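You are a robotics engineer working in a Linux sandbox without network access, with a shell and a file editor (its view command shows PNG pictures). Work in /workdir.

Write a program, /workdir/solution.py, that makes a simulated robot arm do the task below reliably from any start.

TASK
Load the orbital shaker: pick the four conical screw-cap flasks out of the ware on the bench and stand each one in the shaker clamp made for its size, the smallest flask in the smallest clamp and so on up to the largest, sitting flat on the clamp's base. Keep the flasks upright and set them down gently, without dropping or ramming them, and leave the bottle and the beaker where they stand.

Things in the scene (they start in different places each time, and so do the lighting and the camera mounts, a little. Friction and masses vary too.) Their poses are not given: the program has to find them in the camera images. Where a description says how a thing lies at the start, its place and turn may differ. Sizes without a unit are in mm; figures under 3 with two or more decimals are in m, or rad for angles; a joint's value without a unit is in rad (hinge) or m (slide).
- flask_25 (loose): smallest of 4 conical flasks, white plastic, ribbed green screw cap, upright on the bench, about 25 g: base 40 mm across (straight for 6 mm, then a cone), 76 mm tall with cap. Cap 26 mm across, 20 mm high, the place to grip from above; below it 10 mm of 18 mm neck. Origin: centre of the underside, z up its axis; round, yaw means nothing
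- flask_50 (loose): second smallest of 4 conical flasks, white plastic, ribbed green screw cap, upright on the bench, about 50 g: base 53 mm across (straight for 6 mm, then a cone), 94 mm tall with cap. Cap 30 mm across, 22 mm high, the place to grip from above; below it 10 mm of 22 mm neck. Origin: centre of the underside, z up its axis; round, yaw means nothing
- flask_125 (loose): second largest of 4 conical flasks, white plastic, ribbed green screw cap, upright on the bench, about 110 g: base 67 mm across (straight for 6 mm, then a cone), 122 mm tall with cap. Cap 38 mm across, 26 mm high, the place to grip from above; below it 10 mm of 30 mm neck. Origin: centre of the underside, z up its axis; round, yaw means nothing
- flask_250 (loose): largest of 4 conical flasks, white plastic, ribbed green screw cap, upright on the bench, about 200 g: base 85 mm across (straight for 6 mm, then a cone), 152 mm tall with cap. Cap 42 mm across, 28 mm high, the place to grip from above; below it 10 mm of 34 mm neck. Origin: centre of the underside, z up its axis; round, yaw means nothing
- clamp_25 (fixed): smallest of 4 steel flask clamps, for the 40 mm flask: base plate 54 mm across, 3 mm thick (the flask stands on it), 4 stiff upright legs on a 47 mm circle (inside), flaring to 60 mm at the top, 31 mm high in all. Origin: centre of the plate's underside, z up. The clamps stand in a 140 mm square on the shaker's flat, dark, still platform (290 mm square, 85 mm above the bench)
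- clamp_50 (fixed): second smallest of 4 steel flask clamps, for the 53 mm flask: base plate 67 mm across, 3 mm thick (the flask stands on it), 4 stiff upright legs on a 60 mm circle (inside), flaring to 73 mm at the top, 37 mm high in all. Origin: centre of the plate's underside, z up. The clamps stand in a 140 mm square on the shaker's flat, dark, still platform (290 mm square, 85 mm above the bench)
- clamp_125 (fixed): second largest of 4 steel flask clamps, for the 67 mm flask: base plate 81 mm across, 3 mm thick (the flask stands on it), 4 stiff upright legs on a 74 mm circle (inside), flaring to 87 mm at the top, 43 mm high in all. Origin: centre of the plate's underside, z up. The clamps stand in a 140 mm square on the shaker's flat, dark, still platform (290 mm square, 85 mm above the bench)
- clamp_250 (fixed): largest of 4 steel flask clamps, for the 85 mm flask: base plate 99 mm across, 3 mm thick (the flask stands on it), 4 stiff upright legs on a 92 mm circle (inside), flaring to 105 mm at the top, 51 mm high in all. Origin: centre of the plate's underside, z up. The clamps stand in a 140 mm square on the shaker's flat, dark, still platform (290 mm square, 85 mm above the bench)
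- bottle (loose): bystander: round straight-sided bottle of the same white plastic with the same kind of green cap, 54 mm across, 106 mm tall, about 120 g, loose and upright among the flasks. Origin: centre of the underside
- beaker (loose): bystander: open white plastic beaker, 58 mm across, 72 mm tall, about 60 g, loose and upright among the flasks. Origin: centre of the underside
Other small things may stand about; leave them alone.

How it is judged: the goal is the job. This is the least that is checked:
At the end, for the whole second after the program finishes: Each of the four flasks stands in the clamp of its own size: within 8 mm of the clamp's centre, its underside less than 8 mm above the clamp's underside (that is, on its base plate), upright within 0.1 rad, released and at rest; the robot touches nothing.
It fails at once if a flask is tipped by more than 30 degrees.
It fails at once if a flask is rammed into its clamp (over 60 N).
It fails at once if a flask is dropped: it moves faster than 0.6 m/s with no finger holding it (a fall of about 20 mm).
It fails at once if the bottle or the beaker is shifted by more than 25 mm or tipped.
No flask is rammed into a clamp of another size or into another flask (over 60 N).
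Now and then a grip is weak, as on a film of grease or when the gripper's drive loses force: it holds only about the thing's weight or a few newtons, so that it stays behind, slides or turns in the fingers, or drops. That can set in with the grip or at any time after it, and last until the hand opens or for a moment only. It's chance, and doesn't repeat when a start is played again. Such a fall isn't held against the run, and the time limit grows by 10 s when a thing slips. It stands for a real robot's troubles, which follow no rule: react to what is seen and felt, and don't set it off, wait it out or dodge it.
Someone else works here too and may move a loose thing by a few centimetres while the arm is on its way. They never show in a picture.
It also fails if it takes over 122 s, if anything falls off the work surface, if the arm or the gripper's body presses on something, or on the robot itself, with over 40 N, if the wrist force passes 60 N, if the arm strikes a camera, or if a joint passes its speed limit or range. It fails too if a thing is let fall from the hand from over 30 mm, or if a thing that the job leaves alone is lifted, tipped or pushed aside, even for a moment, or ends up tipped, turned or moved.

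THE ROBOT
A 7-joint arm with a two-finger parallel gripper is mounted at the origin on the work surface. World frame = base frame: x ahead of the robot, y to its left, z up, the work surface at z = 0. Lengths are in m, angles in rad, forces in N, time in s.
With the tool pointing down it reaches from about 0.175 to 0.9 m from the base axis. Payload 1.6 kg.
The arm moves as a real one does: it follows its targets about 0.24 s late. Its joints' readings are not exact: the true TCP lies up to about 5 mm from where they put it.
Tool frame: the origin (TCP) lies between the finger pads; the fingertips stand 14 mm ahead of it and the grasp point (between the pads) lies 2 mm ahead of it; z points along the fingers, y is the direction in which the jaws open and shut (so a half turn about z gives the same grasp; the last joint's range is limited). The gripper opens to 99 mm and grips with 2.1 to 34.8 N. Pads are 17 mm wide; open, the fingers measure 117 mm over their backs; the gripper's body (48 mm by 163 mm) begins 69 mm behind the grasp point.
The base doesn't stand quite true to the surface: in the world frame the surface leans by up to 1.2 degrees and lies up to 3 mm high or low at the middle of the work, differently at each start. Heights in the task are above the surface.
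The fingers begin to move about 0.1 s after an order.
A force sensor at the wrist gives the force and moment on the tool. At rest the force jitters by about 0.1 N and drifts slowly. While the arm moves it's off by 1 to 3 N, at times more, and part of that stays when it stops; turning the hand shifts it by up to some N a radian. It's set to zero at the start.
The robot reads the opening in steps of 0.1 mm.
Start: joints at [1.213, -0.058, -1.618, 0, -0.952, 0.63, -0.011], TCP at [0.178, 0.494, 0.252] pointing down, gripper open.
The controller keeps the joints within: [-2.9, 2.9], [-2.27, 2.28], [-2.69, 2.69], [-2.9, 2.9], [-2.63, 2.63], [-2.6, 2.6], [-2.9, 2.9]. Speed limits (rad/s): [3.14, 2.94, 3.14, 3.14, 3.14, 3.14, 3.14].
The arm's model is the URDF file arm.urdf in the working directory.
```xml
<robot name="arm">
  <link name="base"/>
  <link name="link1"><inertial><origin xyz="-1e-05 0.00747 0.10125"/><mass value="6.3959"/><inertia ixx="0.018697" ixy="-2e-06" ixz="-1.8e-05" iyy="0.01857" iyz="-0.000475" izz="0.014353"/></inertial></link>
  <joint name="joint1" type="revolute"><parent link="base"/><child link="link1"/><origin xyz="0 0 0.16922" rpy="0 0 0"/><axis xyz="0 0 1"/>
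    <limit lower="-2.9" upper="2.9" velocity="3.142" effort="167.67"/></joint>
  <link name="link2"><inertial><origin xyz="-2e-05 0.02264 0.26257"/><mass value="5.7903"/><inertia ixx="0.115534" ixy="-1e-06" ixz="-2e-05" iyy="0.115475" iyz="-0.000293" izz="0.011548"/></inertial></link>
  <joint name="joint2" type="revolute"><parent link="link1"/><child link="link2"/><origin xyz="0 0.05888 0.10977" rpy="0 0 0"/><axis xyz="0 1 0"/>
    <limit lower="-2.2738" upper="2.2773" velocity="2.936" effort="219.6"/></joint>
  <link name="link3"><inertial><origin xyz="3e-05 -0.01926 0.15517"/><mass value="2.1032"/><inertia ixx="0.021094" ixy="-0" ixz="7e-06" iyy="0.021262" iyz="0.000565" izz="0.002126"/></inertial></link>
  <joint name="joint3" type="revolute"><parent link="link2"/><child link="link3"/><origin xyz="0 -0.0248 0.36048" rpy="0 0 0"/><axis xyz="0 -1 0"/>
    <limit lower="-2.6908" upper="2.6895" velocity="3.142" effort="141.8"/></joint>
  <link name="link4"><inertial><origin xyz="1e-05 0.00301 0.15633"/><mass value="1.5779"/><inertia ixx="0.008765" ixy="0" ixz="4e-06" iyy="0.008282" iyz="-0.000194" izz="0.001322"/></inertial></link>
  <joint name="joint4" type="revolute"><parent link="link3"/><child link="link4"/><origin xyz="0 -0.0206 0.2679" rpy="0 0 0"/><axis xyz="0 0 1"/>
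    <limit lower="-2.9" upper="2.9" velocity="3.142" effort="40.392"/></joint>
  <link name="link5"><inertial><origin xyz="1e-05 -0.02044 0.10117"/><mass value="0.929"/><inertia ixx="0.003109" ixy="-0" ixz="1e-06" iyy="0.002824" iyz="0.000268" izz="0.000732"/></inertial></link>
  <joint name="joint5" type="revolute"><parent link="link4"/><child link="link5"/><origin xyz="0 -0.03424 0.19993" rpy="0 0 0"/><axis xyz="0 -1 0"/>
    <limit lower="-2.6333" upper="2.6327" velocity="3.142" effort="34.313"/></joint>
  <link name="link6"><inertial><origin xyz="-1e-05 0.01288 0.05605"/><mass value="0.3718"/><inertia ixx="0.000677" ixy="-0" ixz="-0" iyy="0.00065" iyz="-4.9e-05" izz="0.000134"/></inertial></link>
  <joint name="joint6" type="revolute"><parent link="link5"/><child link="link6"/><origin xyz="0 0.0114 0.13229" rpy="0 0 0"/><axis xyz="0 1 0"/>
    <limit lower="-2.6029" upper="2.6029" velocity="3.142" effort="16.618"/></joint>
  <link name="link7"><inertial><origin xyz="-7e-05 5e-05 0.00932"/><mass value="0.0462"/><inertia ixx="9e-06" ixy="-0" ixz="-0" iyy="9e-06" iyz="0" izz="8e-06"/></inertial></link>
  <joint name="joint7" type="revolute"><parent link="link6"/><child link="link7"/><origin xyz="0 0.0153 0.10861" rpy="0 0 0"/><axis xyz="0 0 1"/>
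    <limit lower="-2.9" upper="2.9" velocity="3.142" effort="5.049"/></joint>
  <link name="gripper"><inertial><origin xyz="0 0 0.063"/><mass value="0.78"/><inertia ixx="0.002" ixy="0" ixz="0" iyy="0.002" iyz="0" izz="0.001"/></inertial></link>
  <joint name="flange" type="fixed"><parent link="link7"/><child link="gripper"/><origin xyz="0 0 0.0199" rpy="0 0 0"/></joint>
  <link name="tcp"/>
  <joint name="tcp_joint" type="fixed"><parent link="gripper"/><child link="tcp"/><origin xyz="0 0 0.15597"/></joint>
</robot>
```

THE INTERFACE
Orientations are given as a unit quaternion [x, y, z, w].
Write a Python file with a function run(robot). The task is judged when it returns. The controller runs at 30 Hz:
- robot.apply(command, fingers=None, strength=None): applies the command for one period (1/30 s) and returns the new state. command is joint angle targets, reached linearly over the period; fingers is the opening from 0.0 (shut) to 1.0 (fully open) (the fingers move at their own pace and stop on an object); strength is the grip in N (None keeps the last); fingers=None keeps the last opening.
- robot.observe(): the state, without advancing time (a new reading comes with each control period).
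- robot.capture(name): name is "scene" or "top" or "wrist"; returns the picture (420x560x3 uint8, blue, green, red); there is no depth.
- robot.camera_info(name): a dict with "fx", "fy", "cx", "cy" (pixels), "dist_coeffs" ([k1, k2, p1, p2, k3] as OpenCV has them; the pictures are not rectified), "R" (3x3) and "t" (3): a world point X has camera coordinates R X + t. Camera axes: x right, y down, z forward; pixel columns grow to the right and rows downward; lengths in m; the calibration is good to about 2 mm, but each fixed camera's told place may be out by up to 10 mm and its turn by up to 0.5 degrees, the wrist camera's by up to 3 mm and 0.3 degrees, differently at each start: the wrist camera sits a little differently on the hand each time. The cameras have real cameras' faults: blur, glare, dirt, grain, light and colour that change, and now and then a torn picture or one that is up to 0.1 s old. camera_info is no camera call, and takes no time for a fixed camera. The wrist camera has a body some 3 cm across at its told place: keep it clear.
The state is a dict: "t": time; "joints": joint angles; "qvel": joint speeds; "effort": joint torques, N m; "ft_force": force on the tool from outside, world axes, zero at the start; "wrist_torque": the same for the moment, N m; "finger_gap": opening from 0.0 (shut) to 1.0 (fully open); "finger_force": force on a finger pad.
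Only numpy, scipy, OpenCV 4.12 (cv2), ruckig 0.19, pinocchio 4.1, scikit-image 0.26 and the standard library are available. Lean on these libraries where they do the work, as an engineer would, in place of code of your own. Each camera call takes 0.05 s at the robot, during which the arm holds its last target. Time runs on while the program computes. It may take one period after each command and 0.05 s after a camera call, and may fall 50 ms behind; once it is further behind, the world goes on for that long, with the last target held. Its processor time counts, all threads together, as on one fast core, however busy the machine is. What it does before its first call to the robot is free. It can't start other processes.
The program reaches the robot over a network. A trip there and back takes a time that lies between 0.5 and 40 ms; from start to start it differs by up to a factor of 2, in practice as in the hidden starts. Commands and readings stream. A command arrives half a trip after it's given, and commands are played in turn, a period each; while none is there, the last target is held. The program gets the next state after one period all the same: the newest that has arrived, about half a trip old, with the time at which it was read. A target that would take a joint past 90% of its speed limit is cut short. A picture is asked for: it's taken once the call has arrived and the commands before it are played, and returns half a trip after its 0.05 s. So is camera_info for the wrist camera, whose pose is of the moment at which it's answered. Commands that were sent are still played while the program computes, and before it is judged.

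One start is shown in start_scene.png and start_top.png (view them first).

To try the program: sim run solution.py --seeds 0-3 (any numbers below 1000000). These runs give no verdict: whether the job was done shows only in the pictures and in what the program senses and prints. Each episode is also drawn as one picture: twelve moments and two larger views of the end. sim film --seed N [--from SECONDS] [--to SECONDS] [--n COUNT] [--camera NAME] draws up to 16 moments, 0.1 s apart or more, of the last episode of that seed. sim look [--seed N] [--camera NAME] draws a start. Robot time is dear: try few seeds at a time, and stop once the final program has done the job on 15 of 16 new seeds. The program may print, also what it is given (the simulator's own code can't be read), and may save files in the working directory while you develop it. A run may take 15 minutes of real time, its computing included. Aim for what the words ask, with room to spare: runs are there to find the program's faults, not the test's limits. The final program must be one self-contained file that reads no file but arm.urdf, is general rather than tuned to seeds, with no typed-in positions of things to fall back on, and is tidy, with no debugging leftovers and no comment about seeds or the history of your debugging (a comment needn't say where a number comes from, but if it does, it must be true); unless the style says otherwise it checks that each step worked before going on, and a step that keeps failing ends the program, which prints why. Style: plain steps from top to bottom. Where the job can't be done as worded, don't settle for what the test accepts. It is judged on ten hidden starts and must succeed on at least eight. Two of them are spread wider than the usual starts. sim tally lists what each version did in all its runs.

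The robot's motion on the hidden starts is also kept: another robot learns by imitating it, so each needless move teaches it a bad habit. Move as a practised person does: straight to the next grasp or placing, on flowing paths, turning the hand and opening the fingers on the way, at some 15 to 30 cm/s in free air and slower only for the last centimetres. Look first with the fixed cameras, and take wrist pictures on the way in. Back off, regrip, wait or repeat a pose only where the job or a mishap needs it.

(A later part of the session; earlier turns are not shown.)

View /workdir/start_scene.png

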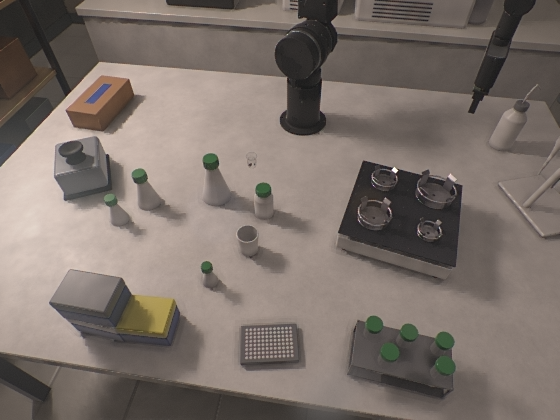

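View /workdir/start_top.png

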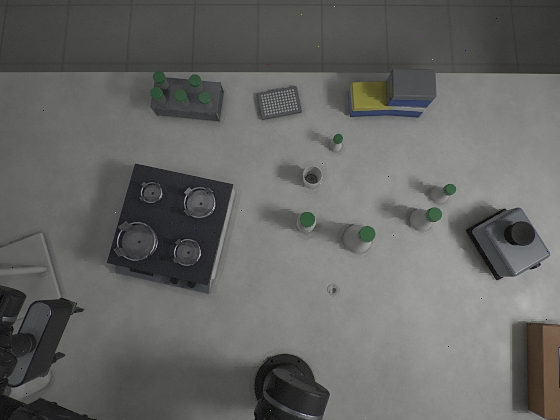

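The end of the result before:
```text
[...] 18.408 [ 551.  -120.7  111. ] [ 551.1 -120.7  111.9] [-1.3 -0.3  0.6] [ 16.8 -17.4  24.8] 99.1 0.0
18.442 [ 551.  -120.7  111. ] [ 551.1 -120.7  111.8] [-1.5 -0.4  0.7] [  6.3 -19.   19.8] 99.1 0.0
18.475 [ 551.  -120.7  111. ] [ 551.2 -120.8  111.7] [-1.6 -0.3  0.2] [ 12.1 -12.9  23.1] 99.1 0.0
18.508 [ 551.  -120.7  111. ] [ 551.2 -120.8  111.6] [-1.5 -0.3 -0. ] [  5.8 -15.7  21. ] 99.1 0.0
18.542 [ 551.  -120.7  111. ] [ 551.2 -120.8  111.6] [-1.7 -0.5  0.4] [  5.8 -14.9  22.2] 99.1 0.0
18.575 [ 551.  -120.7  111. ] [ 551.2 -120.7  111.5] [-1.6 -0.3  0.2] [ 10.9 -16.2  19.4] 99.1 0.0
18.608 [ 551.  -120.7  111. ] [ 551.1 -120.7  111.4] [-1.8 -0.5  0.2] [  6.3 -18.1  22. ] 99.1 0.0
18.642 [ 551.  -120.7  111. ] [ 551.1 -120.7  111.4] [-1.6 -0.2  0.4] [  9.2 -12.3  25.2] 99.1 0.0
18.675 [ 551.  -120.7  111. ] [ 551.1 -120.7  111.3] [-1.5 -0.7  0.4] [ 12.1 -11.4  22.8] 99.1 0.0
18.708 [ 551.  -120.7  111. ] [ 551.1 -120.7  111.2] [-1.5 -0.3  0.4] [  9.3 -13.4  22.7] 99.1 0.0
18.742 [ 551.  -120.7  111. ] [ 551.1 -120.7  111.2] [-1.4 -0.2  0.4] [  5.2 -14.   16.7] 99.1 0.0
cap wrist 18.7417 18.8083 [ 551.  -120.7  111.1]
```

```bash
cd /workdir; cat > a_head.py <<'E'
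"""Load the orbital shaker: stand four conical flasks in the clamps of their sizes.

The fixed cameras tell which flask is which and roughly where everything is. The wrist camera measures the
shaker in passing, and each cap and clamp again on the way down to it. The flasks are set down by feel.
"""
import itertools
from collections import namedtuple

import cv2
import numpy as np
import pinocchio as pin
from scipy.ndimage import map_coordinates, maximum_filter
from scipy.optimize import least_squares, linear_sum_assignment

cv2.setNumThreads(1)

# ---------------------------------------------------------------- the things (m, N)

Ware = namedtuple("Ware", "name radius height cap_radius cap_height clamp_height grip")
FLASKS = [  # largest first: then nothing still on the bench reaches up to the gripper's body
    Ware("flask_250", 0.0425, 0.152, 0.021, 0.028, 0.051, 26.0),
    Ware("flask_125", 0.0335, 0.122, 0.019, 0.026, 0.043, 22.0),
    Ware("flask_50", 0.0265, 0.094, 0.015, 0.022, 0.037, 18.0),
    Ware("flask_25", 0.020, 0.076, 0.013, 0.020, 0.031, 16.0),
]
BOTTLE = Ware("bottle", 0.027, 0.106, 0.021, 0.020, None, None)
BEAKER = Ware("beaker", 0.029, 0.072, None, None, None, None)

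PLATE_TOP = 0.088       # a clamp's base plate above the bench
PLATE_THICKNESS = 0.003
PLATE_MARGIN = 0.007    # the plate's radius less its flask's
PLATFORM_HALF = 0.145
CLAMP_SPOTS = 0.070 * np.array([[1, 1, 0], [-1, 1, 0], [-1, -1, 0], [1, -1, 0]])

PERIOD = 1 / 30
FULL_OPENING = 0.099
FINGERTIP = 0.014       # ahead of the TCP
UP = np.array([0.0, 0.0, 1.0])


class StepFailed(Exception):
    """A step that cannot be made to work; its text says why."""


def frame_of(pose):
    """The frame for (x, y, z, lean about x, lean about y, yaw)."""
    return pin.SE3(pin.exp3(np.array([pose[3], pose[4], 0.0])) @ pin.rpy.rpyToMatrix(0, 0, pose[5]), np.array(pose[:3]))


def carried(frame, points):
    return np.asarray(points) @ frame.rotation.T + frame.translation


# ---------------------------------------------------------------- pictures

class View:
    """A picture with the lens and the frame of the camera that took it."""

    def __init__(self, image, info, camera=None):
        self.image = image
        self.K = np.array([[info["fx"], 0, info["cx"]], [0, info["fy"], info["cy"]], [0, 0, 1]])
        self.dist = np.asarray(info["dist_coeffs"], float)
        self.camera = told_frame(info) if camera is None else camera
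        self.eye = self.camera.translation.copy()

    def project(self, points):
        local = carried(self.camera.inverse(), np.reshape(points, (-1, 3)))
        pixels = cv2.projectPoints(local, np.zeros(3), np.zeros(3), self.K, self.dist)[0]
        return pixels.reshape(np.shape(points)[:-1] + (2,))

    def on_level(self, pixel, z):
        """Where the pixel's ray is at height z."""
        flat = cv2.undistortPoints(np.reshape(np.float64(pixel), (1, 1, 2)), self.K, self.dist)[0, 0]
        ray = self.camera.rotation @ np.append(flat, 1)
        return self.eye + ray * (z - self.eye[2]) / ray[2]

    def plan(self, pose, half, step):
        """Log brightness redrawn on the plane of pose: rows along its x, columns along its y, its origin
        in the middle, half cells to each side. What the picture does not show is NaN."""
        plane = self.camera.inverse() * frame_of(pose)
        corner = carried(plane, [-half * step, -half * step, 0])
        H = np.c_[plane.rotation[:, 1] * step, plane.rotation[:, 0] * step, corner]
        size = (2 * half + 1,) * 2
        maps = cv2.initUndistortRectifyMap(self.K, self.dist, np.linalg.inv(H), np.eye(3), size, cv2.CV_32FC1)
        grey = np.log(np.float32(cv2.cvtColor(self.image, cv2.COLOR_BGR2GRAY)) + 10)
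        return cv2.remap(grey, *maps, cv2.INTER_LINEAR, borderValue=np.nan)


def told_frame(info):
    return pin.SE3(np.array(info["R"], float), np.array(info["t"], float)).inverse()


def balanced(image):
    """The blue, green and red planes with the light's colour taken out."""
    sparse = np.float32(image[::8, ::8].reshape(-1, 3))
    light = sparse[sparse.sum(axis=1) >= np.median(sparse.sum(axis=1))]
    cast = np.median(light, axis=0) + 1
    return cv2.split(np.float32(image) * (cast.mean() / cast))


def greenness(image):
    """How green each pixel is: about 0.35 on a cap, 0 elsewhere."""
    b, g, r = balanced(image)
    return (g - np.maximum(r, b)) / (g + 20)


def circle(radius, count):
    angle = np.linspace(0, 2 * np.pi, count, endpoint=False)
    return radius * np.c_[np.cos(angle), np.sin(angle), np.zeros(count)]


def sample(channel, pixels):
    return map_coordinates(channel, [pixels[..., 1], pixels[..., 0]], order=1, mode="nearest")


def ring_mean(plan, inner, outer):
    """The mean over an annulus (radii in cells) round each cell."""
    n = int(outer) + 1
    r = np.hypot(*np.mgrid[-n:n + 1, -n:n + 1])
    kernel = np.float32(np.clip(r - inner + 0.5, 0, 1) * np.clip(outer - r + 0.5, 0, 1))
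    return cv2.filter2D(plan, -1, kernel / kernel.sum())


def filled(plan):
    return np.nan_to_num(plan, nan=np.nanmedian(plan[::4, ::4]))


def peak(values):
    """The index of the greatest value along the last axis, to a fraction of a cell, and that value."""
    k = 1 + np.argmax(values[..., 1:-1], axis=-1)
    a, b, c = (np.take_along_axis(values, (k + d)[..., None], -1)[..., 0] for d in (-1, 0, 1))
    return k + np.clip(0.5 * (c - a) / np.maximum(2 * b - a - c, 1e-6), -0.5, 0.5), b


def cap_outline(view, ware, cap, count):
    """Pixels round the silhouette of the cap whose top is centred on cap, and their outward normals."""
    rim = cap + circle(ware.cap_radius, 60)
    rims = view.project(np.vstack([rim, rim - UP * ware.cap_height]))
    normals = circle(1.0, count)[:, :2]
    return rims[np.argmax(normals @ rims.T, axis=1)], normals


def green_blobs(green):
    """Centre and area (pixels) of each green patch."""
    square = np.ones((3, 3), np.uint8)
    mask = cv2.morphologyEx(np.uint8(green > 0.14), cv2.MORPH_OPEN, square)
    count, labels, stats, _ = cv2.connectedComponentsWithStats(mask)
    blobs = []
    for k in range(1, count):
        x, y, w, h, area = stats[k]
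        if area < 20 or min(x, y) < 3:
            continue
        box = np.s_[y - 3:y + h + 3, x - 3:x + w + 3]
        own = labels[box] == k
        level = np.percentile(green[box][own], 70)
        cover = np.clip(2.5 * green[box] / level - 0.25, 0, 1) * cv2.dilate(np.uint8(own), square, iterations=2)
        m = cv2.moments(np.float32(cover))
        blobs.append((np.array([x - 3 + m["m10"] / m["m00"], y - 3 + m["m01"] / m["m00"]]), m["m00"]))
    return blobs


def blob_as(view, blob, ware, z):
    """The top of ware's cap if the blob shows it at height z, and the log of the blob's width over that cap's."""
    pixel, area = blob
    cap = view.on_level(pixel, z - ware.cap_height / 2) + UP * ware.cap_height / 2
    outline, _ = cap_outline(view, ware, cap, 48)
    return cap, 0.5 * np.log(area / cv2.contourArea(np.float32(outline)))


# ---------------------------------------------------------------- looking with the fixed cameras

def fixed_view(robot, name):
    """The median of three pictures, which drops grain and a torn picture."""
    a, b, c = (robot.capture(name) for _ in range(3))
    return View(np.maximum(np.minimum(a, b), np.minimum(np.maximum(a, b), c)), robot.camera_info(name))


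def find_caps(top, scene):
    """The cap tops of the flasks and the bottle. The top camera gives each cap's bearing and width, the scene
    camera its height; the two calibrations' disagreement is searched as a shift of the scene picture."""
    kinds = FLASKS + [BOTTLE]
    blobs = green_blobs(greenness(top.image))
    if len(blobs) < len(kinds):
        raise StepFailed(f"the top camera shows only {len(blobs)} green caps")
    green = np.clip(cv2.GaussianBlur(greenness(scene.image), (0, 0), 0.7) / 0.3, 0, 1)
    shifts = np.mgrid[-14:15, -14:15].transpose(1, 2, 0)[:, :, None, :]
    caps = np.zeros((len(blobs), len(kinds), 3))
    cost = np.zeros((len(blobs), len(kinds)) + shifts.shape[:2])
    for (i, blob), (j, ware) in itertools.product(enumerate(blobs), enumerate(kinds)):
        caps[i, j], misfit = blob_as(top, blob, ware, ware.height)
        cost[i, j] = min((misfit / 0.13) ** 2, 3.0)
        if abs(misfit) < 0.25:
            points, normals = cap_outline(scene, ware, caps[i, j], 24)
            edge = sample(green, points - 2.2 * normals + shifts) - sample(green, points + 1.4 * normals + shifts)
            cost[i, j] -= 2 * maximum_filter(edge.mean(axis=2), 3)
    # Tubes in a rack have green caps too, but stand closer together than flasks do.
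    spots = caps[:, -1, :2]
    nearest = np.sort(np.linalg.norm(spots[:, None] - spots, axis=2), axis=1)[:, 1]
    cost[nearest < 0.072] += 1.0
    options = []
    for table in cost.reshape(len(blobs), len(kinds), -1).transpose(2, 1, 0):
        rows, chosen = linear_sum_assignment(table)
        options.append((table[rows, chosen].sum(), tuple(chosen)))
    total, chosen = min(options)
    print('DBG ware', round(total,2), round(min([o[0] for o in options if o[1]!=chosen]+[0]),2), np.array([round(blob_as(top,blobs[i],kinds[j],kinds[j].height)[1],3) for j,i in enumerate(chosen)]))
    if total > 0:
        raise StepFailed("the green caps in the pictures do not match four flasks and a bottle")
    return {ware: caps[i, j] for (j, ware), i in zip(enumerate(kinds), chosen)}


def find_beaker(top, caps):
    """The middle of the beaker's mouth: a light rim round a darker inside, among the capped ware."""
    step, half = 0.002, 180
    middle = np.append(np.mean(caps, axis=0)[:2], BEAKER.height)
    plan = filled(top.plan(np.r_[middle, 0, 0, 0], half, step))
    score = np.zeros_like(plan)
    for direction in circle(1.0, 16)[:, :2]:
        rim, inside = (np.roll(plan, -np.int32(np.round(direction * r / step)), (0, 1)) for r in (0.028, 0.021))
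        score += np.clip(rim - inside, -0.15, 0.15) / 16
    score[ring_mean(plan, 0.034 / step, 0.044 / step) < np.median(plan) - 0.4] = 0
    cells = middle[:2] + step * (np.indices(plan.shape).transpose(1, 2, 0) - half)
    for pixel, _ in green_blobs(greenness(top.image)):
        score[np.linalg.norm(cells - top.on_level(pixel, BEAKER.height)[:2], axis=2) < 0.04] = 0
    best=cells.reshape(-1, 2)[np.argmax(score)];print('DBG beaker', score.max(), np.max(score[np.linalg.norm(cells-best,axis=2)>.03]))
    return np.append(cells.reshape(-1, 2)[np.argmax(score)], BEAKER.height)


def find_shaker(top):
    """The pose of the middle between the clamps' plates: four bright discs on a dark ground, in a square."""
    step, half = 0.003, 230
    middle = top.on_level(top.K[:2, 2], PLATE_TOP)
    plan = filled(top.plan(np.r_[middle, 0, 0, 0], half, step))
    radii = [(flask.radius + PLATE_MARGIN) / step for flask in FLASKS]
    disc = np.max([ring_mean(plan, r - 3, r - 0.3) - ring_mean(plan, r + 1, r + 3.7) for r in radii], axis=0)
    options = []
    for yaw in np.radians(np.arange(-45, 45, 2)):
        arms = np.int32(np.round(carried(frame_of([0, 0, 0, 0, 0, yaw]), CLAMP_SPOTS)[:, :2] / step))
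        four = np.array([np.roll(disc, -arm, (0, 1)) for arm in arms])
        score = four.min(axis=0) + four.mean(axis=0)
        options.append((score.max(), yaw, np.unravel_index(np.argmax(score), score.shape)))
    score, yaw, cell = max(options)
    print('DBG shaker',score,max([o[0] for o in options if np.hypot(*(np.array(o[2])-cell))>15]+[0]))
    if score < 0.2:
        raise StepFailed("the top camera does not show the shaker's four clamps")
    return np.r_[middle[:2] + step * (np.array(cell) - half), PLATE_TOP, 0, 0, yaw]


# ---------------------------------------------------------------- measuring with the wrist camera

def measure_cap(view, ware, guess, reach):
    """The top of ware's cap, within reach of guess, from its silhouette; None if no such cap shows."""
    green = greenness(view.image)
    options = [blob_as(view, blob, ware, guess[2]) for blob in green_blobs(green)]
    options = [cap for cap, misfit in options if -0.35 < misfit < 0.18 and np.linalg.norm(cap - guess) < reach]
    if not options:
        return None
    cap = min(options, key=lambda option: np.linalg.norm(option - guess))
    b, g, r = balanced(view.image)
    chroma = cv2.GaussianBlur(g - (r + b) / 2, (0, 0), 1.0)
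    for span in (10, 4):
        points, normals = cap_outline(view, ware, cap, 48)
        offsets = np.arange(-span, span + 1.0)
        profiles = sample(chroma, points[:, None] + offsets[:, None] * normals[:, None])
        where, _ = peak(-np.gradient(profiles, axis=1))
        edge = np.sum(points * normals, axis=1) + where - span
        fit = least_squares(lambda c: np.sum(cap_outline(view, ware, c, 48)[0] * normals, axis=1) - edge,
                            cap, loss="cauchy", f_scale=0.7, x_scale=0.001, max_nfev=8)
        cap = fit.x
    print('DBG cap',ware.name,(cap*1e3).round(1),((cap-guess)*1e3).round(1),np.mean(np.abs(fit.fun) < 1.5).round(2))
    return cap if np.mean(np.abs(fit.fun) < 1.5) > 0.6 else None


SHAKER_STEP, SHAKER_HALF = 0.001, 185


def shaker_marks(view, pose):
    """On a plan of the platform: how much each cell is like the dark screw in the middle of a clamp, and for
    each edge its axis, its side and the rise in brightness across it, averaged over short stretches."""
    plan = view.plan(pose, SHAKER_HALF, SHAKER_STEP)
    smooth = cv2.GaussianBlur(plan, (0, 0), 1.3)
    round_about = [np.roll(smooth, np.int32(np.round(d[:2])), (0, 1)) for d in circle(6.5, 8)]
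    screws = np.nan_to_num(np.min(round_about, axis=0) - cv2.GaussianBlur(plan, (0, 0), 2.0))
    edges = []
    for axis, side in itertools.product((0, 1), (1, -1)):
        rise = np.moveaxis(side * np.nan_to_num(np.gradient(smooth, axis=axis)), axis, 1)
        edges.append((axis, side, rise[SHAKER_HALF - 136:SHAKER_HALF + 136].reshape(34, 8, -1).mean(axis=1)))
    return screws, edges


def measure_shaker(view, guess, spread):
    """The shaker's pose from the platform's edges and the clamps' screws, given a guess and how far out each
    of its six figures may be; None if too little of the shaker shows."""
    spots = np.int32(np.round(CLAMP_SPOTS[:, :2] / SHAKER_STEP)) + SHAKER_HALF
    border = round(PLATFORM_HALF / SHAKER_STEP)

    # Slide the whole pattern to where it fits best.
    reach = int(min(3 * spread[0] / SHAKER_STEP, 30))
    screws, edges = shaker_marks(view, guess)
    screws = maximum_filter(np.clip(screws, 0, 0.25), 7)
    score = sum(screws[i - reach:i + reach + 1, j - reach:j + reach + 1] for i, j in spots)
    for axis, side, rise in edges:
        line = 3 * maximum_filter(np.clip(rise, 0, 0.1), (1, 7)).mean(axis=0)
        score = score + np.expand_dims(line[SHAKER_HALF + side * border + np.arange(-reach, reach + 1)], 1 - axis)
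    slide = np.array(np.unravel_index(np.argmax(score), score.shape)) - reach
    pose = np.r_[carried(frame_of(guess), np.append(slide * SHAKER_STEP, 0)), guess[3:]]

    # Fit the pose to the marks found near their places. Each mark fixes one coordinate on the shaker.
    for span in (9, 4):
        screws, edges = shaker_marks(view, pose)
        marks = []
        for (i, j), spot in zip(spots, CLAMP_SPOTS):
            patch = screws[i - span:i + span + 1, j - span:j + span + 1]
            if patch.max() > 0.08:
                seen = spot + SHAKER_STEP * np.array([peak(patch.max(axis=1))[0] - span, peak(patch.max(axis=0))[0] - span, 0])
                marks += [(*seen, axis, spot[axis], 0.0, 3.0) for axis in (0, 1)]
        for axis, side, rise in edges:
            start = SHAKER_HALF + side * border - span
            for k, (where, height) in enumerate(zip(*peak(rise[:, start:start + 2 * span + 1]))):
                if height > 0.03:
                    seen = SHAKER_STEP * np.roll([start + where - SHAKER_HALF, 8 * k - 132.5], axis)
                    marks.append((*seen, 0.0, axis, side * PLATFORM_HALF, -PLATE_THICKNESS, 1.0))
        if len(marks) < 12:
            return None
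        marks = np.array(marks)
        points, axes = carried(frame_of(pose), marks[:, :3]), np.int32(marks[:, 3])
        wanted, levels, weights = marks[:, 4:].T

        def misses(p):
            eye, *local = carried(frame_of(p).inverse(), np.vstack([view.eye, points]))
            rays = np.array(local) - eye
            hits = eye + rays * ((levels - eye[2]) / rays[:, 2])[:, None]
            return (hits[np.arange(len(hits)), axes] - wanted) / 0.001

        def residuals(p):
            miss = misses(p)
            return np.r_[weights * np.arcsinh(2 * miss) / 2, (p - guess) / spread]

        pose = least_squares(residuals, pose, x_scale=0.001, max_nfev=10).x
    good = np.abs(misses(pose)) < 1.0
    view.dbg=(points,misses(pose),weights)
    print('DBG shk',(pose*1e3).round(1),((pose-guess)*1e3).round(1),[int(weights[good & (axes == axis)].sum()) for axis in (0, 1)],good.mean().round(2),misses(pose)[weights>1].round(1))
    return pose if min(weights[good & (axes == axis)].sum() for axis in (0, 1)) >= 8 else None


def clamp_order(view, shaker):
    """How well each flask's plate size (rows) fits the rim seen at each clamp spot (columns)."""
    plan = cv2.GaussianBlur(view.plan(shaker, SHAKER_HALF, SHAKER_STEP), (0, 0), 1.0)
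    table = np.zeros((4, 4))
    for (i, flask), (j, spot) in itertools.product(enumerate(FLASKS), enumerate(CLAMP_SPOTS)):
        inside, outside = (sample(plan, (spot + circle(flask.radius + PLATE_MARGIN + d, 72))[:, 1::-1] / SHAKER_STEP + SHAKER_HALF)
                           for d in (-0.002, 0.002))
        table[i, j] = np.clip(np.nan_to_num(inside - outside), -0.25, 0.25).mean()
    return table

E
cat > t3.py <<'E'
import pickle,sys,time,glob
exec(open('a_head.py').read())
np.set_printoptions(suppress=True,precision=3,linewidth=200)
ims=[]
for f in sorted(glob.glob('d/L*')):
    L=pickle.load(open(f,'rb'))
    info={e[1]:e[2] for e in L if e[0]=='info'}
    T,S=[View(np.median([e[2] for e in L if e[0]=='cap' and e[1]==n],0).astype(np.uint8),info[n]) for n in('top','scene')]
    caps=find_caps(T,S);sh=find_shaker(T)
    W=[View(e[2],L[k+1][2]) for k,e in enumerate(L) if e[0]=='cap' and e[1]=='wrist']
    for v in W[:4]:
        t=time.time();p=measure_shaker(v,sh,np.array([.01,.01,.01,.015,.015,.03]));print(time.time()-t);print(clamp_order(v,p))
        im=v.image.copy()
        for q,m in zip(v.project(v.dbg[0]),v.dbg[1]): cv2.circle(im,np.int32(q+.5),2,(0,255,0) if abs(m)<1 else (0,0,255))
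        ims.append(im)
    for v in W[4:]:
        t=time.time()
        for w in FLASKS[::3]:
            if np.linalg.norm(v.eye[:2]-caps[w][:2])<.09 : measure_cap(v,w,caps[w],.06);print('   ',v.eye[2],time.time()-t)
ims.append(ims[0]*0)
cv2.imwrite('/tmp/a.png',np.vstack([np.hstack(ims[i:i+3]) for i in range(0,9,3)]))
E
python t3.py
```

View /tmp/a.png

```text
DBG ware -4.12 -0.47 [-0.009  0.    -0.025  0.007  0.024]
DBG shaker 0.5347595 0.28650975
DBG shk [429.2 285.9  87.    7.4  15.2 213.4] [  5.3 -13.6  -1.    7.4  15.2 -13.5] [68, 63] 0.98 [ 0.3 -0.1 -0.8  0.  -0.8 -1.2 -0.2 -0.5]
0.03954029083251953
[[ 0.055 -0.011 -0.059 -0.012]
 [ 0.063  0.171  0.002 -0.099]
 [ 0.028  0.115 -0.033  0.146]
 [ 0.029  0.027  0.152  0.039]]
DBG shk [429.2 285.7  87.2   7.3  21.5 213.6] [  5.2 -13.8  -0.8   7.3  21.5 -13.3] [43, 58] 0.96 [ 0.2  0.  -0.1  0.5 -0.2 -0.6]
0.03515768051147461
[[ 0.078  0.017 -0.005  0.015]
 [ 0.068  0.135  0.017 -0.069]
 [ 0.026  0.036 -0.043  0.162]
 [ 0.015  0.058  0.072  0.09 ]]
DBG shk [430.2 286.3  86.9  -5.6  14.4 216.2] [  6.2 -13.2  -1.1  -5.6  14.4 -10.7] [30, 66] 0.87 [-0.3  0.6 -0.1 -0.1  0.3 -0.4]
0.03450512886047363
[[ 0.069 -0.079 -0.04  -0.011]
 [-0.001  0.125 -0.032  0.034]
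 [ 0.03   0.053  0.043  0.028]
 [ 0.02   0.06   0.084  0.146]]
DBG shk [430.  286.   86.4   2.7  10.2 216. ] [  6.1 -13.5  -1.6   2.7  10.2 -10.9] [40, 56] 0.96 [-0.6  1.3 -0.3 -0.1  0.2 -0.3]
0.03641033172607422
[[ 0.064 -0.062 -0.038 -0.022]
 [-0.016  0.133 -0.062 -0.002]
 [ 0.017  0.069 -0.022  0.035]
 [ 0.005  0.058  0.107  0.106]]
DBG cap flask_250 [ 407.7 -190.   124.6] [ -2.6  -8.5 -27.4] 0.75
    0.4074276190411539 0.019391536712646484
DBG cap flask_250 [ 410.3 -191.5  129.3] [ -0.  -10.1 -22.7] 0.92
    0.40159933845607276 0.016832590103149414
DBG cap flask_250 [ 404.9 -187.5  110.9] [ -5.4  -6.1 -41.1] 0.73
    0.37219643657845897 0.01715826988220215
DBG cap flask_250 [ 413.1 -193.8  146. ] [  2.8 -12.4  -6. ] 0.85
    0.3244928995793647 0.015725374221801758
DBG cap flask_25 [ 572.4 -234.2   25.6] [ -2.  -11.4 -50.4] 0.98
    0.4077449142543613 0.015274286270141602
DBG cap flask_25 [ 571.3 -233.7   19.8] [ -3.2 -10.8 -56.2] 0.98
    0.4017679730088053 0.015382766723632812
DBG cap flask_25 [ 571.9 -234.2   25.2] [ -2.5 -11.4 -50.8] 0.98
    0.37222034086312317 0.015987396240234375
DBG cap flask_25 [ 572.  -234.3   30.4] [ -2.4 -11.5 -45.6] 0.98
    0.3404401865929602 0.015214920043945312
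DBG cap flask_25 [ 572.4 -234.5   36.1] [ -2.  -11.7 -39.9] 0.96
    0.3084956477278966 0.015919208526611328
DBG cap flask_25 [ 578.8 -238.5   60. ] [  4.4 -15.7 -16. ] 0.9
    0.2765127098184359 0.013393163681030273
DBG cap flask_25 [ 577.6 -238.    63.2] [  3.2 -15.2 -12.8] 0.96
    0.2485097530617552 0.014920949935913086
DBG ware -4.75 -0.17 [-0.035 -0.047 -0.053 -0.025 -0.023]
DBG shaker 0.70598197 0.40814543
DBG shk [ 536.7  299.    87.3    9.    -3.5 -216.6] [ -9.8  -6.8  -0.7   9.   -3.5 -24.6] [55, 60] 0.98 [-0.2  0.4 -0.4 -0.5  0.7 -0.6]
0.031262874603271484
[[-0.005 -0.02   0.09  -0.001]
 [ 0.073 -0.007  0.064  0.041]
 [ 0.033  0.002  0.004  0.088]
 [ 0.02   0.123  0.017  0.101]]
DBG shk [ 536.1  299.2   87.4    9.9   -5.1 -216.6] [-10.4  -6.6  -0.6   9.9  -5.1 -24.6] [50, 49] 0.95 [-0.3  0.6 -0.4 -0.8  0.9 -1.1]
0.029496192932128906
[[ 0.008  0.001  0.096 -0.029]
 [ 0.032  0.024  0.059 -0.033]
 [ 0.    -0.044  0.008  0.104]
 [ 0.     0.131  0.012  0.084]]
DBG shk [ 535.8  298.6   87.9   15.1   -4.3 -217.3] [-10.7  -7.2  -0.1  15.1  -4.3 -25.3] [74, 69] 0.96 [ 0.4 -0.4 -0.6  0.1 -1.7 -0.3  0.7 -1.1]
0.030338048934936523
[[ 0.03  -0.011  0.13   0.028]
 [ 0.113 -0.026  0.056 -0.044]
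 [ 0.106  0.055 -0.007  0.191]
 [ 0.067  0.092 -0.018  0.035]]
DBG shk [ 535.3  298.4   87.8   16.2   -7.3 -218.9] [-11.2  -7.5  -0.2  16.2  -7.3 -26.9] [58, 47] 0.97 [ 0.5 -0.3 -0.6 -0.   1.2 -1.3]
0.031615495681762695
[[-0.068 -0.005  0.113 -0.038]
 [ 0.106 -0.013 -0.008 -0.028]
 [ 0.127 -0.017 -0.005  0.195]
 [ 0.073  0.116  0.018  0.038]]
DBG cap flask_250 [ 656.2 -114.9  136. ] [-18.   -3.9 -16. ] 1.0
    0.40750399097249407 0.016280651092529297
DBG cap flask_250 [ 656.1 -114.5  132.5] [-18.1  -3.4 -19.5] 0.85
    0.4022384498877615 0.01503443717956543
DBG cap flask_250 [ 655.1 -114.2  131.6] [-19.1  -3.2 -20.4] 0.81
    0.3728849888373542 0.013459920883178711
DBG cap flask_250 [ 657.  -114.1  142.1] [-17.2  -3.   -9.9] 0.9
    0.3244885366604997 0.014141321182250977
DBG cap flask_250 [ 662.2 -114.   132.7] [-12.   -2.9 -19.3] 0.83
    0.40712548056308745 0.013891458511352539
DBG cap flask_25 [ 522.9 -119.9   17.9] [-28.    0.8 -58.1] 1.0
    0.40712548056308745 0.02964162826538086
DBG cap flask_250 [ 662.3 -114.3  129. ] [-11.9  -3.2 -23. ] 0.81
    0.4016294237792519 0.016258716583251953
DBG cap flask_25 [ 524.1 -120.2   16.4] [-26.7   0.6 -59.6] 1.0
    0.4016294237792519 0.03209328651428223
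DBG cap flask_250 [ 661.3 -114.8  133.5] [-12.9  -3.7 -18.5] 0.85
    0.37283473293723857 0.016489505767822266
DBG cap flask_25 [ 525.1 -120.8   25.7] [-25.8  -0.1 -50.3] 0.96
    0.37283473293723857 0.031926870346069336
DBG cap flask_250 [ 661.  -114.8  135.2] [-13.1  -3.7 -16.8] 0.92
    0.3411181043961541 0.013219594955444336
DBG cap flask_25 [ 528.9 -121.9   40.9] [-22.   -1.2 -35.1] 0.92
    0.3411181043961541 0.02867293357849121
    0.3084856615106289 0.0036003589630126953
DBG cap flask_25 [ 548.7 -132.3   49.2] [ -2.1 -11.6 -26.8] 0.98
    0.3084856615106289 0.017796993255615234
    0.27649596914274344 0.003718852996826172
DBG cap flask_25 [ 548.8 -132.7   52.4] [ -2.1 -11.9 -23.6] 0.96
    0.27649596914274344 0.017145633697509766
    0.2485033910416004 0.004143714904785156
DBG cap flask_25 [ 550.3 -132.8   62.3] [ -0.5 -12.1 -13.7] 0.94
    0.2485033910416004 0.017953157424926758
```

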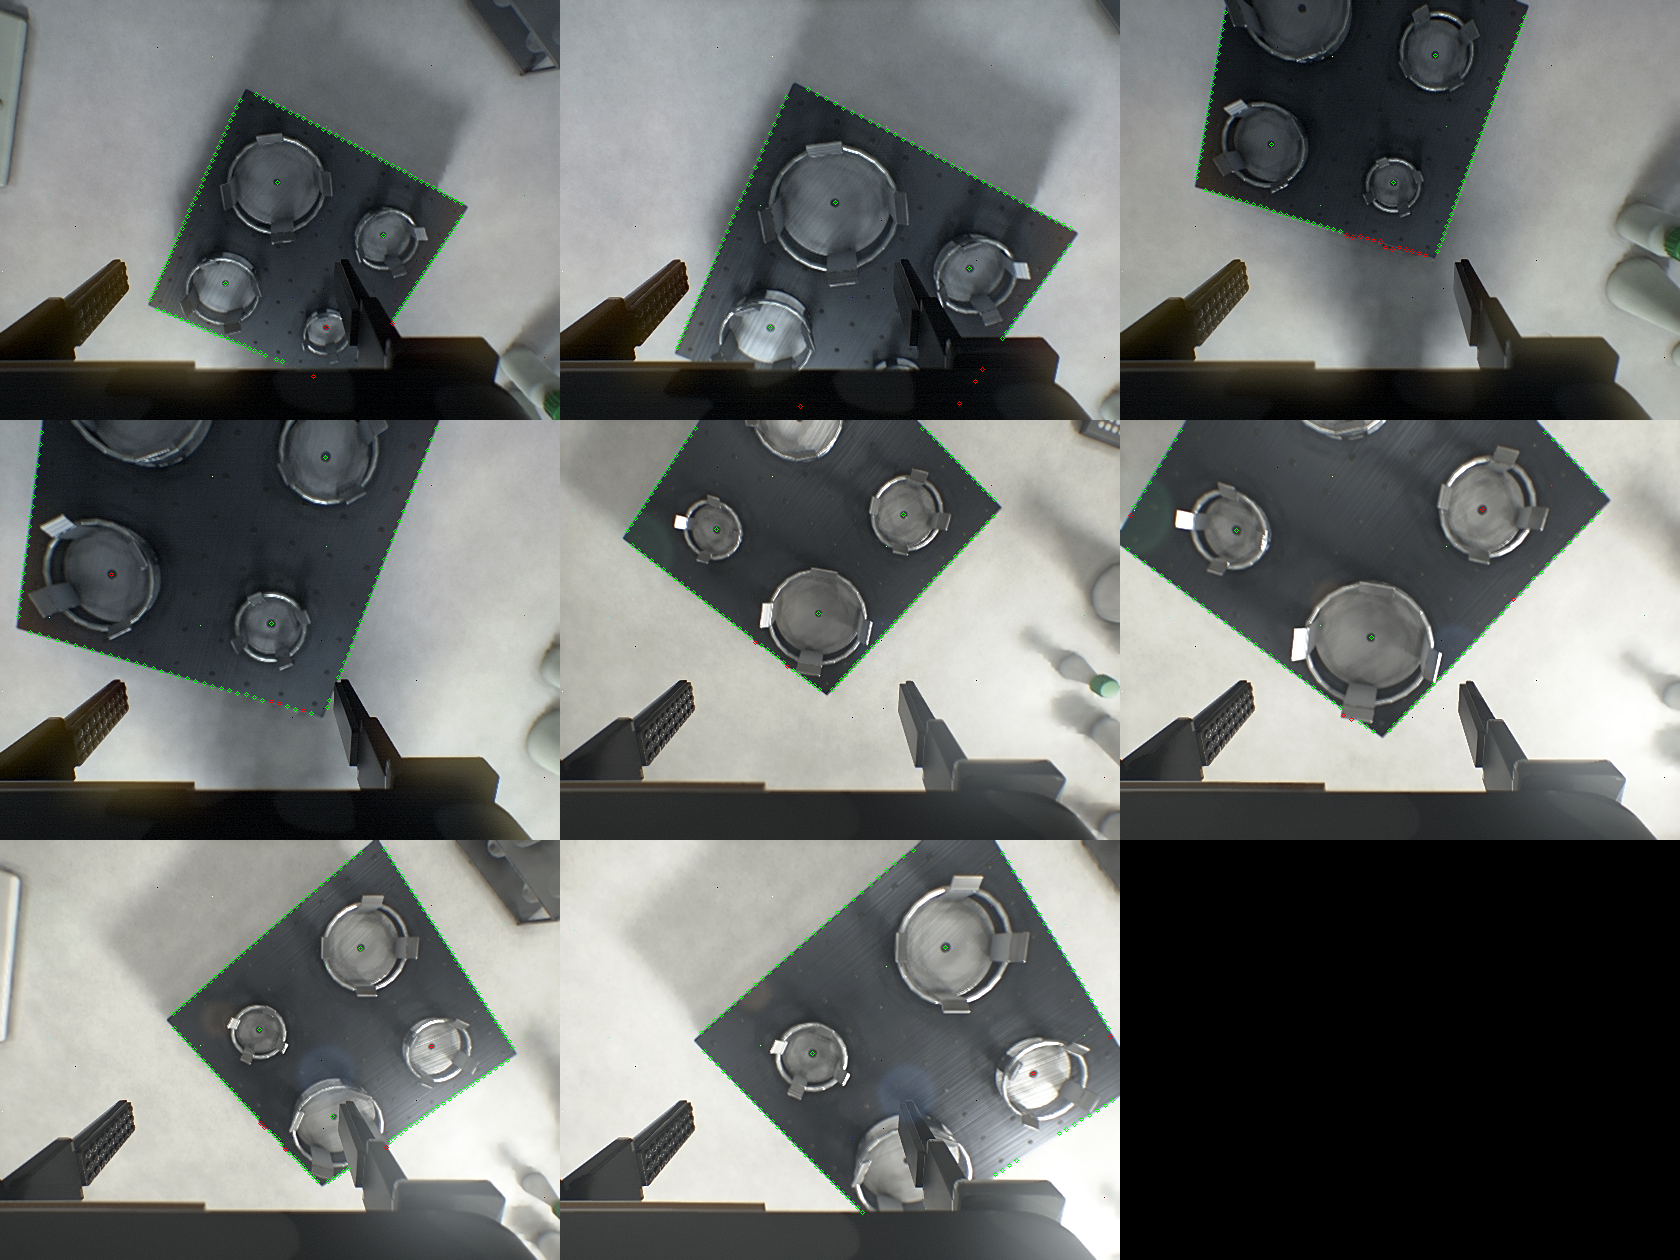

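```bash
cd /workdir; cat > t4.py <<'E'
import pickle,sys,time,glob
exec(open('a_head.py').read())
np.set_printoptions(suppress=True,precision=3,linewidth=200)
rows=[]
for f in sorted(glob.glob('d/L*')):
    L=pickle.load(open(f,'rb'))
    info={e[1]:e[2] for e in L if e[0]=='info'}
    T,S=[View(np.median([e[2] for e in L if e[0]=='cap' and e[1]==n],0).astype(np.uint8),info[n]) for n in('top','scene')]
    caps=find_caps(T,S);sh=find_shaker(T)
    W=[View(e[2],L[k+1][2]) for k,e in enumerate(L) if e[0]=='cap' and e[1]=='wrist']
    r=[]
    for v,w in ((W[7],FLASKS[0]),(W[-1],FLASKS[3])):
        c=measure_cap(v,w,caps[w],.06);p=np.int32(v.project(c))
        cr=v.image[p[1]-65:p[1]+55,p[0]-60:p[0]+60]
        r.append(cv2.resize(cr,None,fx=4,fy=4,interpolation=cv2.INTER_NEAREST));r.append(cv2.cvtColor(cv2.normalize(cv2.cvtColor(r[-1],cv2.COLOR_BGR2GRAY),None,0,255,32),cv2.COLOR_GRAY2BGR))
        print(v.image[p[1],p[0]-55:p[0]-15].T if w==FLASKS[0] else v.image[p[1],p[0]-38:p[0]-15].T)
    rows.append(np.hstack(r))
    v=W[1];p=measure_shaker(v,sh,np.array([.01,.01,.01,.015,.015,.03]))
    for sp in CLAMP_SPOTS:
        g=np.log(np.float32(cv2.cvtColor(v.image,6))+10);best=[]
        for R in np.arange(.022,.056,.0005):
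            for z in np.arange(.005,.04,.001):
                a=[sample(g,v.project(carried(frame_of(p),sp+UP*z+circle(R+d,60)))) for d in(-.0025,0,.0025)]
                best.append((np.mean(np.clip(a[1]-np.maximum(a[0],a[2]),0,.3)),R,z))
        print(np.array(max(best))*1000)
cv2.imwrite('/tmp/a.png',np.vstack(rows))
E
python t4.py | grep -v DBG
```

View /tmp/a.png

```text
[[105 103 101 103 106 105 106 105 105 106 102 103 103 109 107 109 109  25  23  36  33  32  33  31  34  34  32  33  33  31  33  34  35  33  34  34  33  36  33  35]
 [110 109 107 109 111 110 111 109 109 110 107 108 107 112 109 111 114  37  46  67  68  67  67  65  68  67  65  66  65  64  65  67  67  65  66  66  65  67  65  66]
 [108 106 105 106 109 107 108 106 107 107 105 105 103 109 106 106 106  25  28  45  42  39  39  37  39  39  36  36  35  34  35  36  35  33  34  33  32  35  32  32]]
[[ 97  99  95 100 100 100 101  98  99 102  99 105 102 106  97  48  36  38  36  36  34  38  35]
 [ 96  98  93  98  99  99 100  97  98 101  97 102 100 105 100  60  57  66  68  68  65  68  66]
 [ 91  93  88  94  94  94  95  93  94  96  93  98  95  97  85  36  25  27  26  26  23  27  25]]
[198.611  50.     28.   ]
[159.74  41.    23.  ]
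[67.569 28.     6.   ]
[204.358  34.5    19.   ]
[[153 152 151 152 149 151 148 151 147 149 151 152 149 147 148 152 148 152 153 154 129  53  54  51  49  47  49  47  51  50  49  48  50  49  49  48  50  50  50  51]
 [160 159 158 159 157 159 156 158 155 157 158 159 157 155 156 159 156 158 157 157 133  64  76  81  82  80  82  80  84  84  82  81  84  82  82  82  84  84  83  84]
 [161 160 159 160 158 160 157 159 156 158 159 160 158 156 157 160 156 157 154 148 117  39  43  45  45  41  43  41  46  46  43  42  45  43  42  42  43  43  43  45]]
[[160 160 157 155 154 155 154 154 155 156 155 153 156 159 158 161 149  86  57  58  62  60  56]
 [168 168 166 163 161 163 162 162 163 164 162 161 164 168 164 169 159 102  83  93 101  99  97]
 [169 169 166 163 162 163 162 162 163 164 162 161 164 167 162 162 146  80  49  51  55  53  50]]
[64.814 39.5   15.   ]
[232.24  28.    14.  ]
[160.57  50.5   29.  ]
[178.633  34.     23.   ]
```

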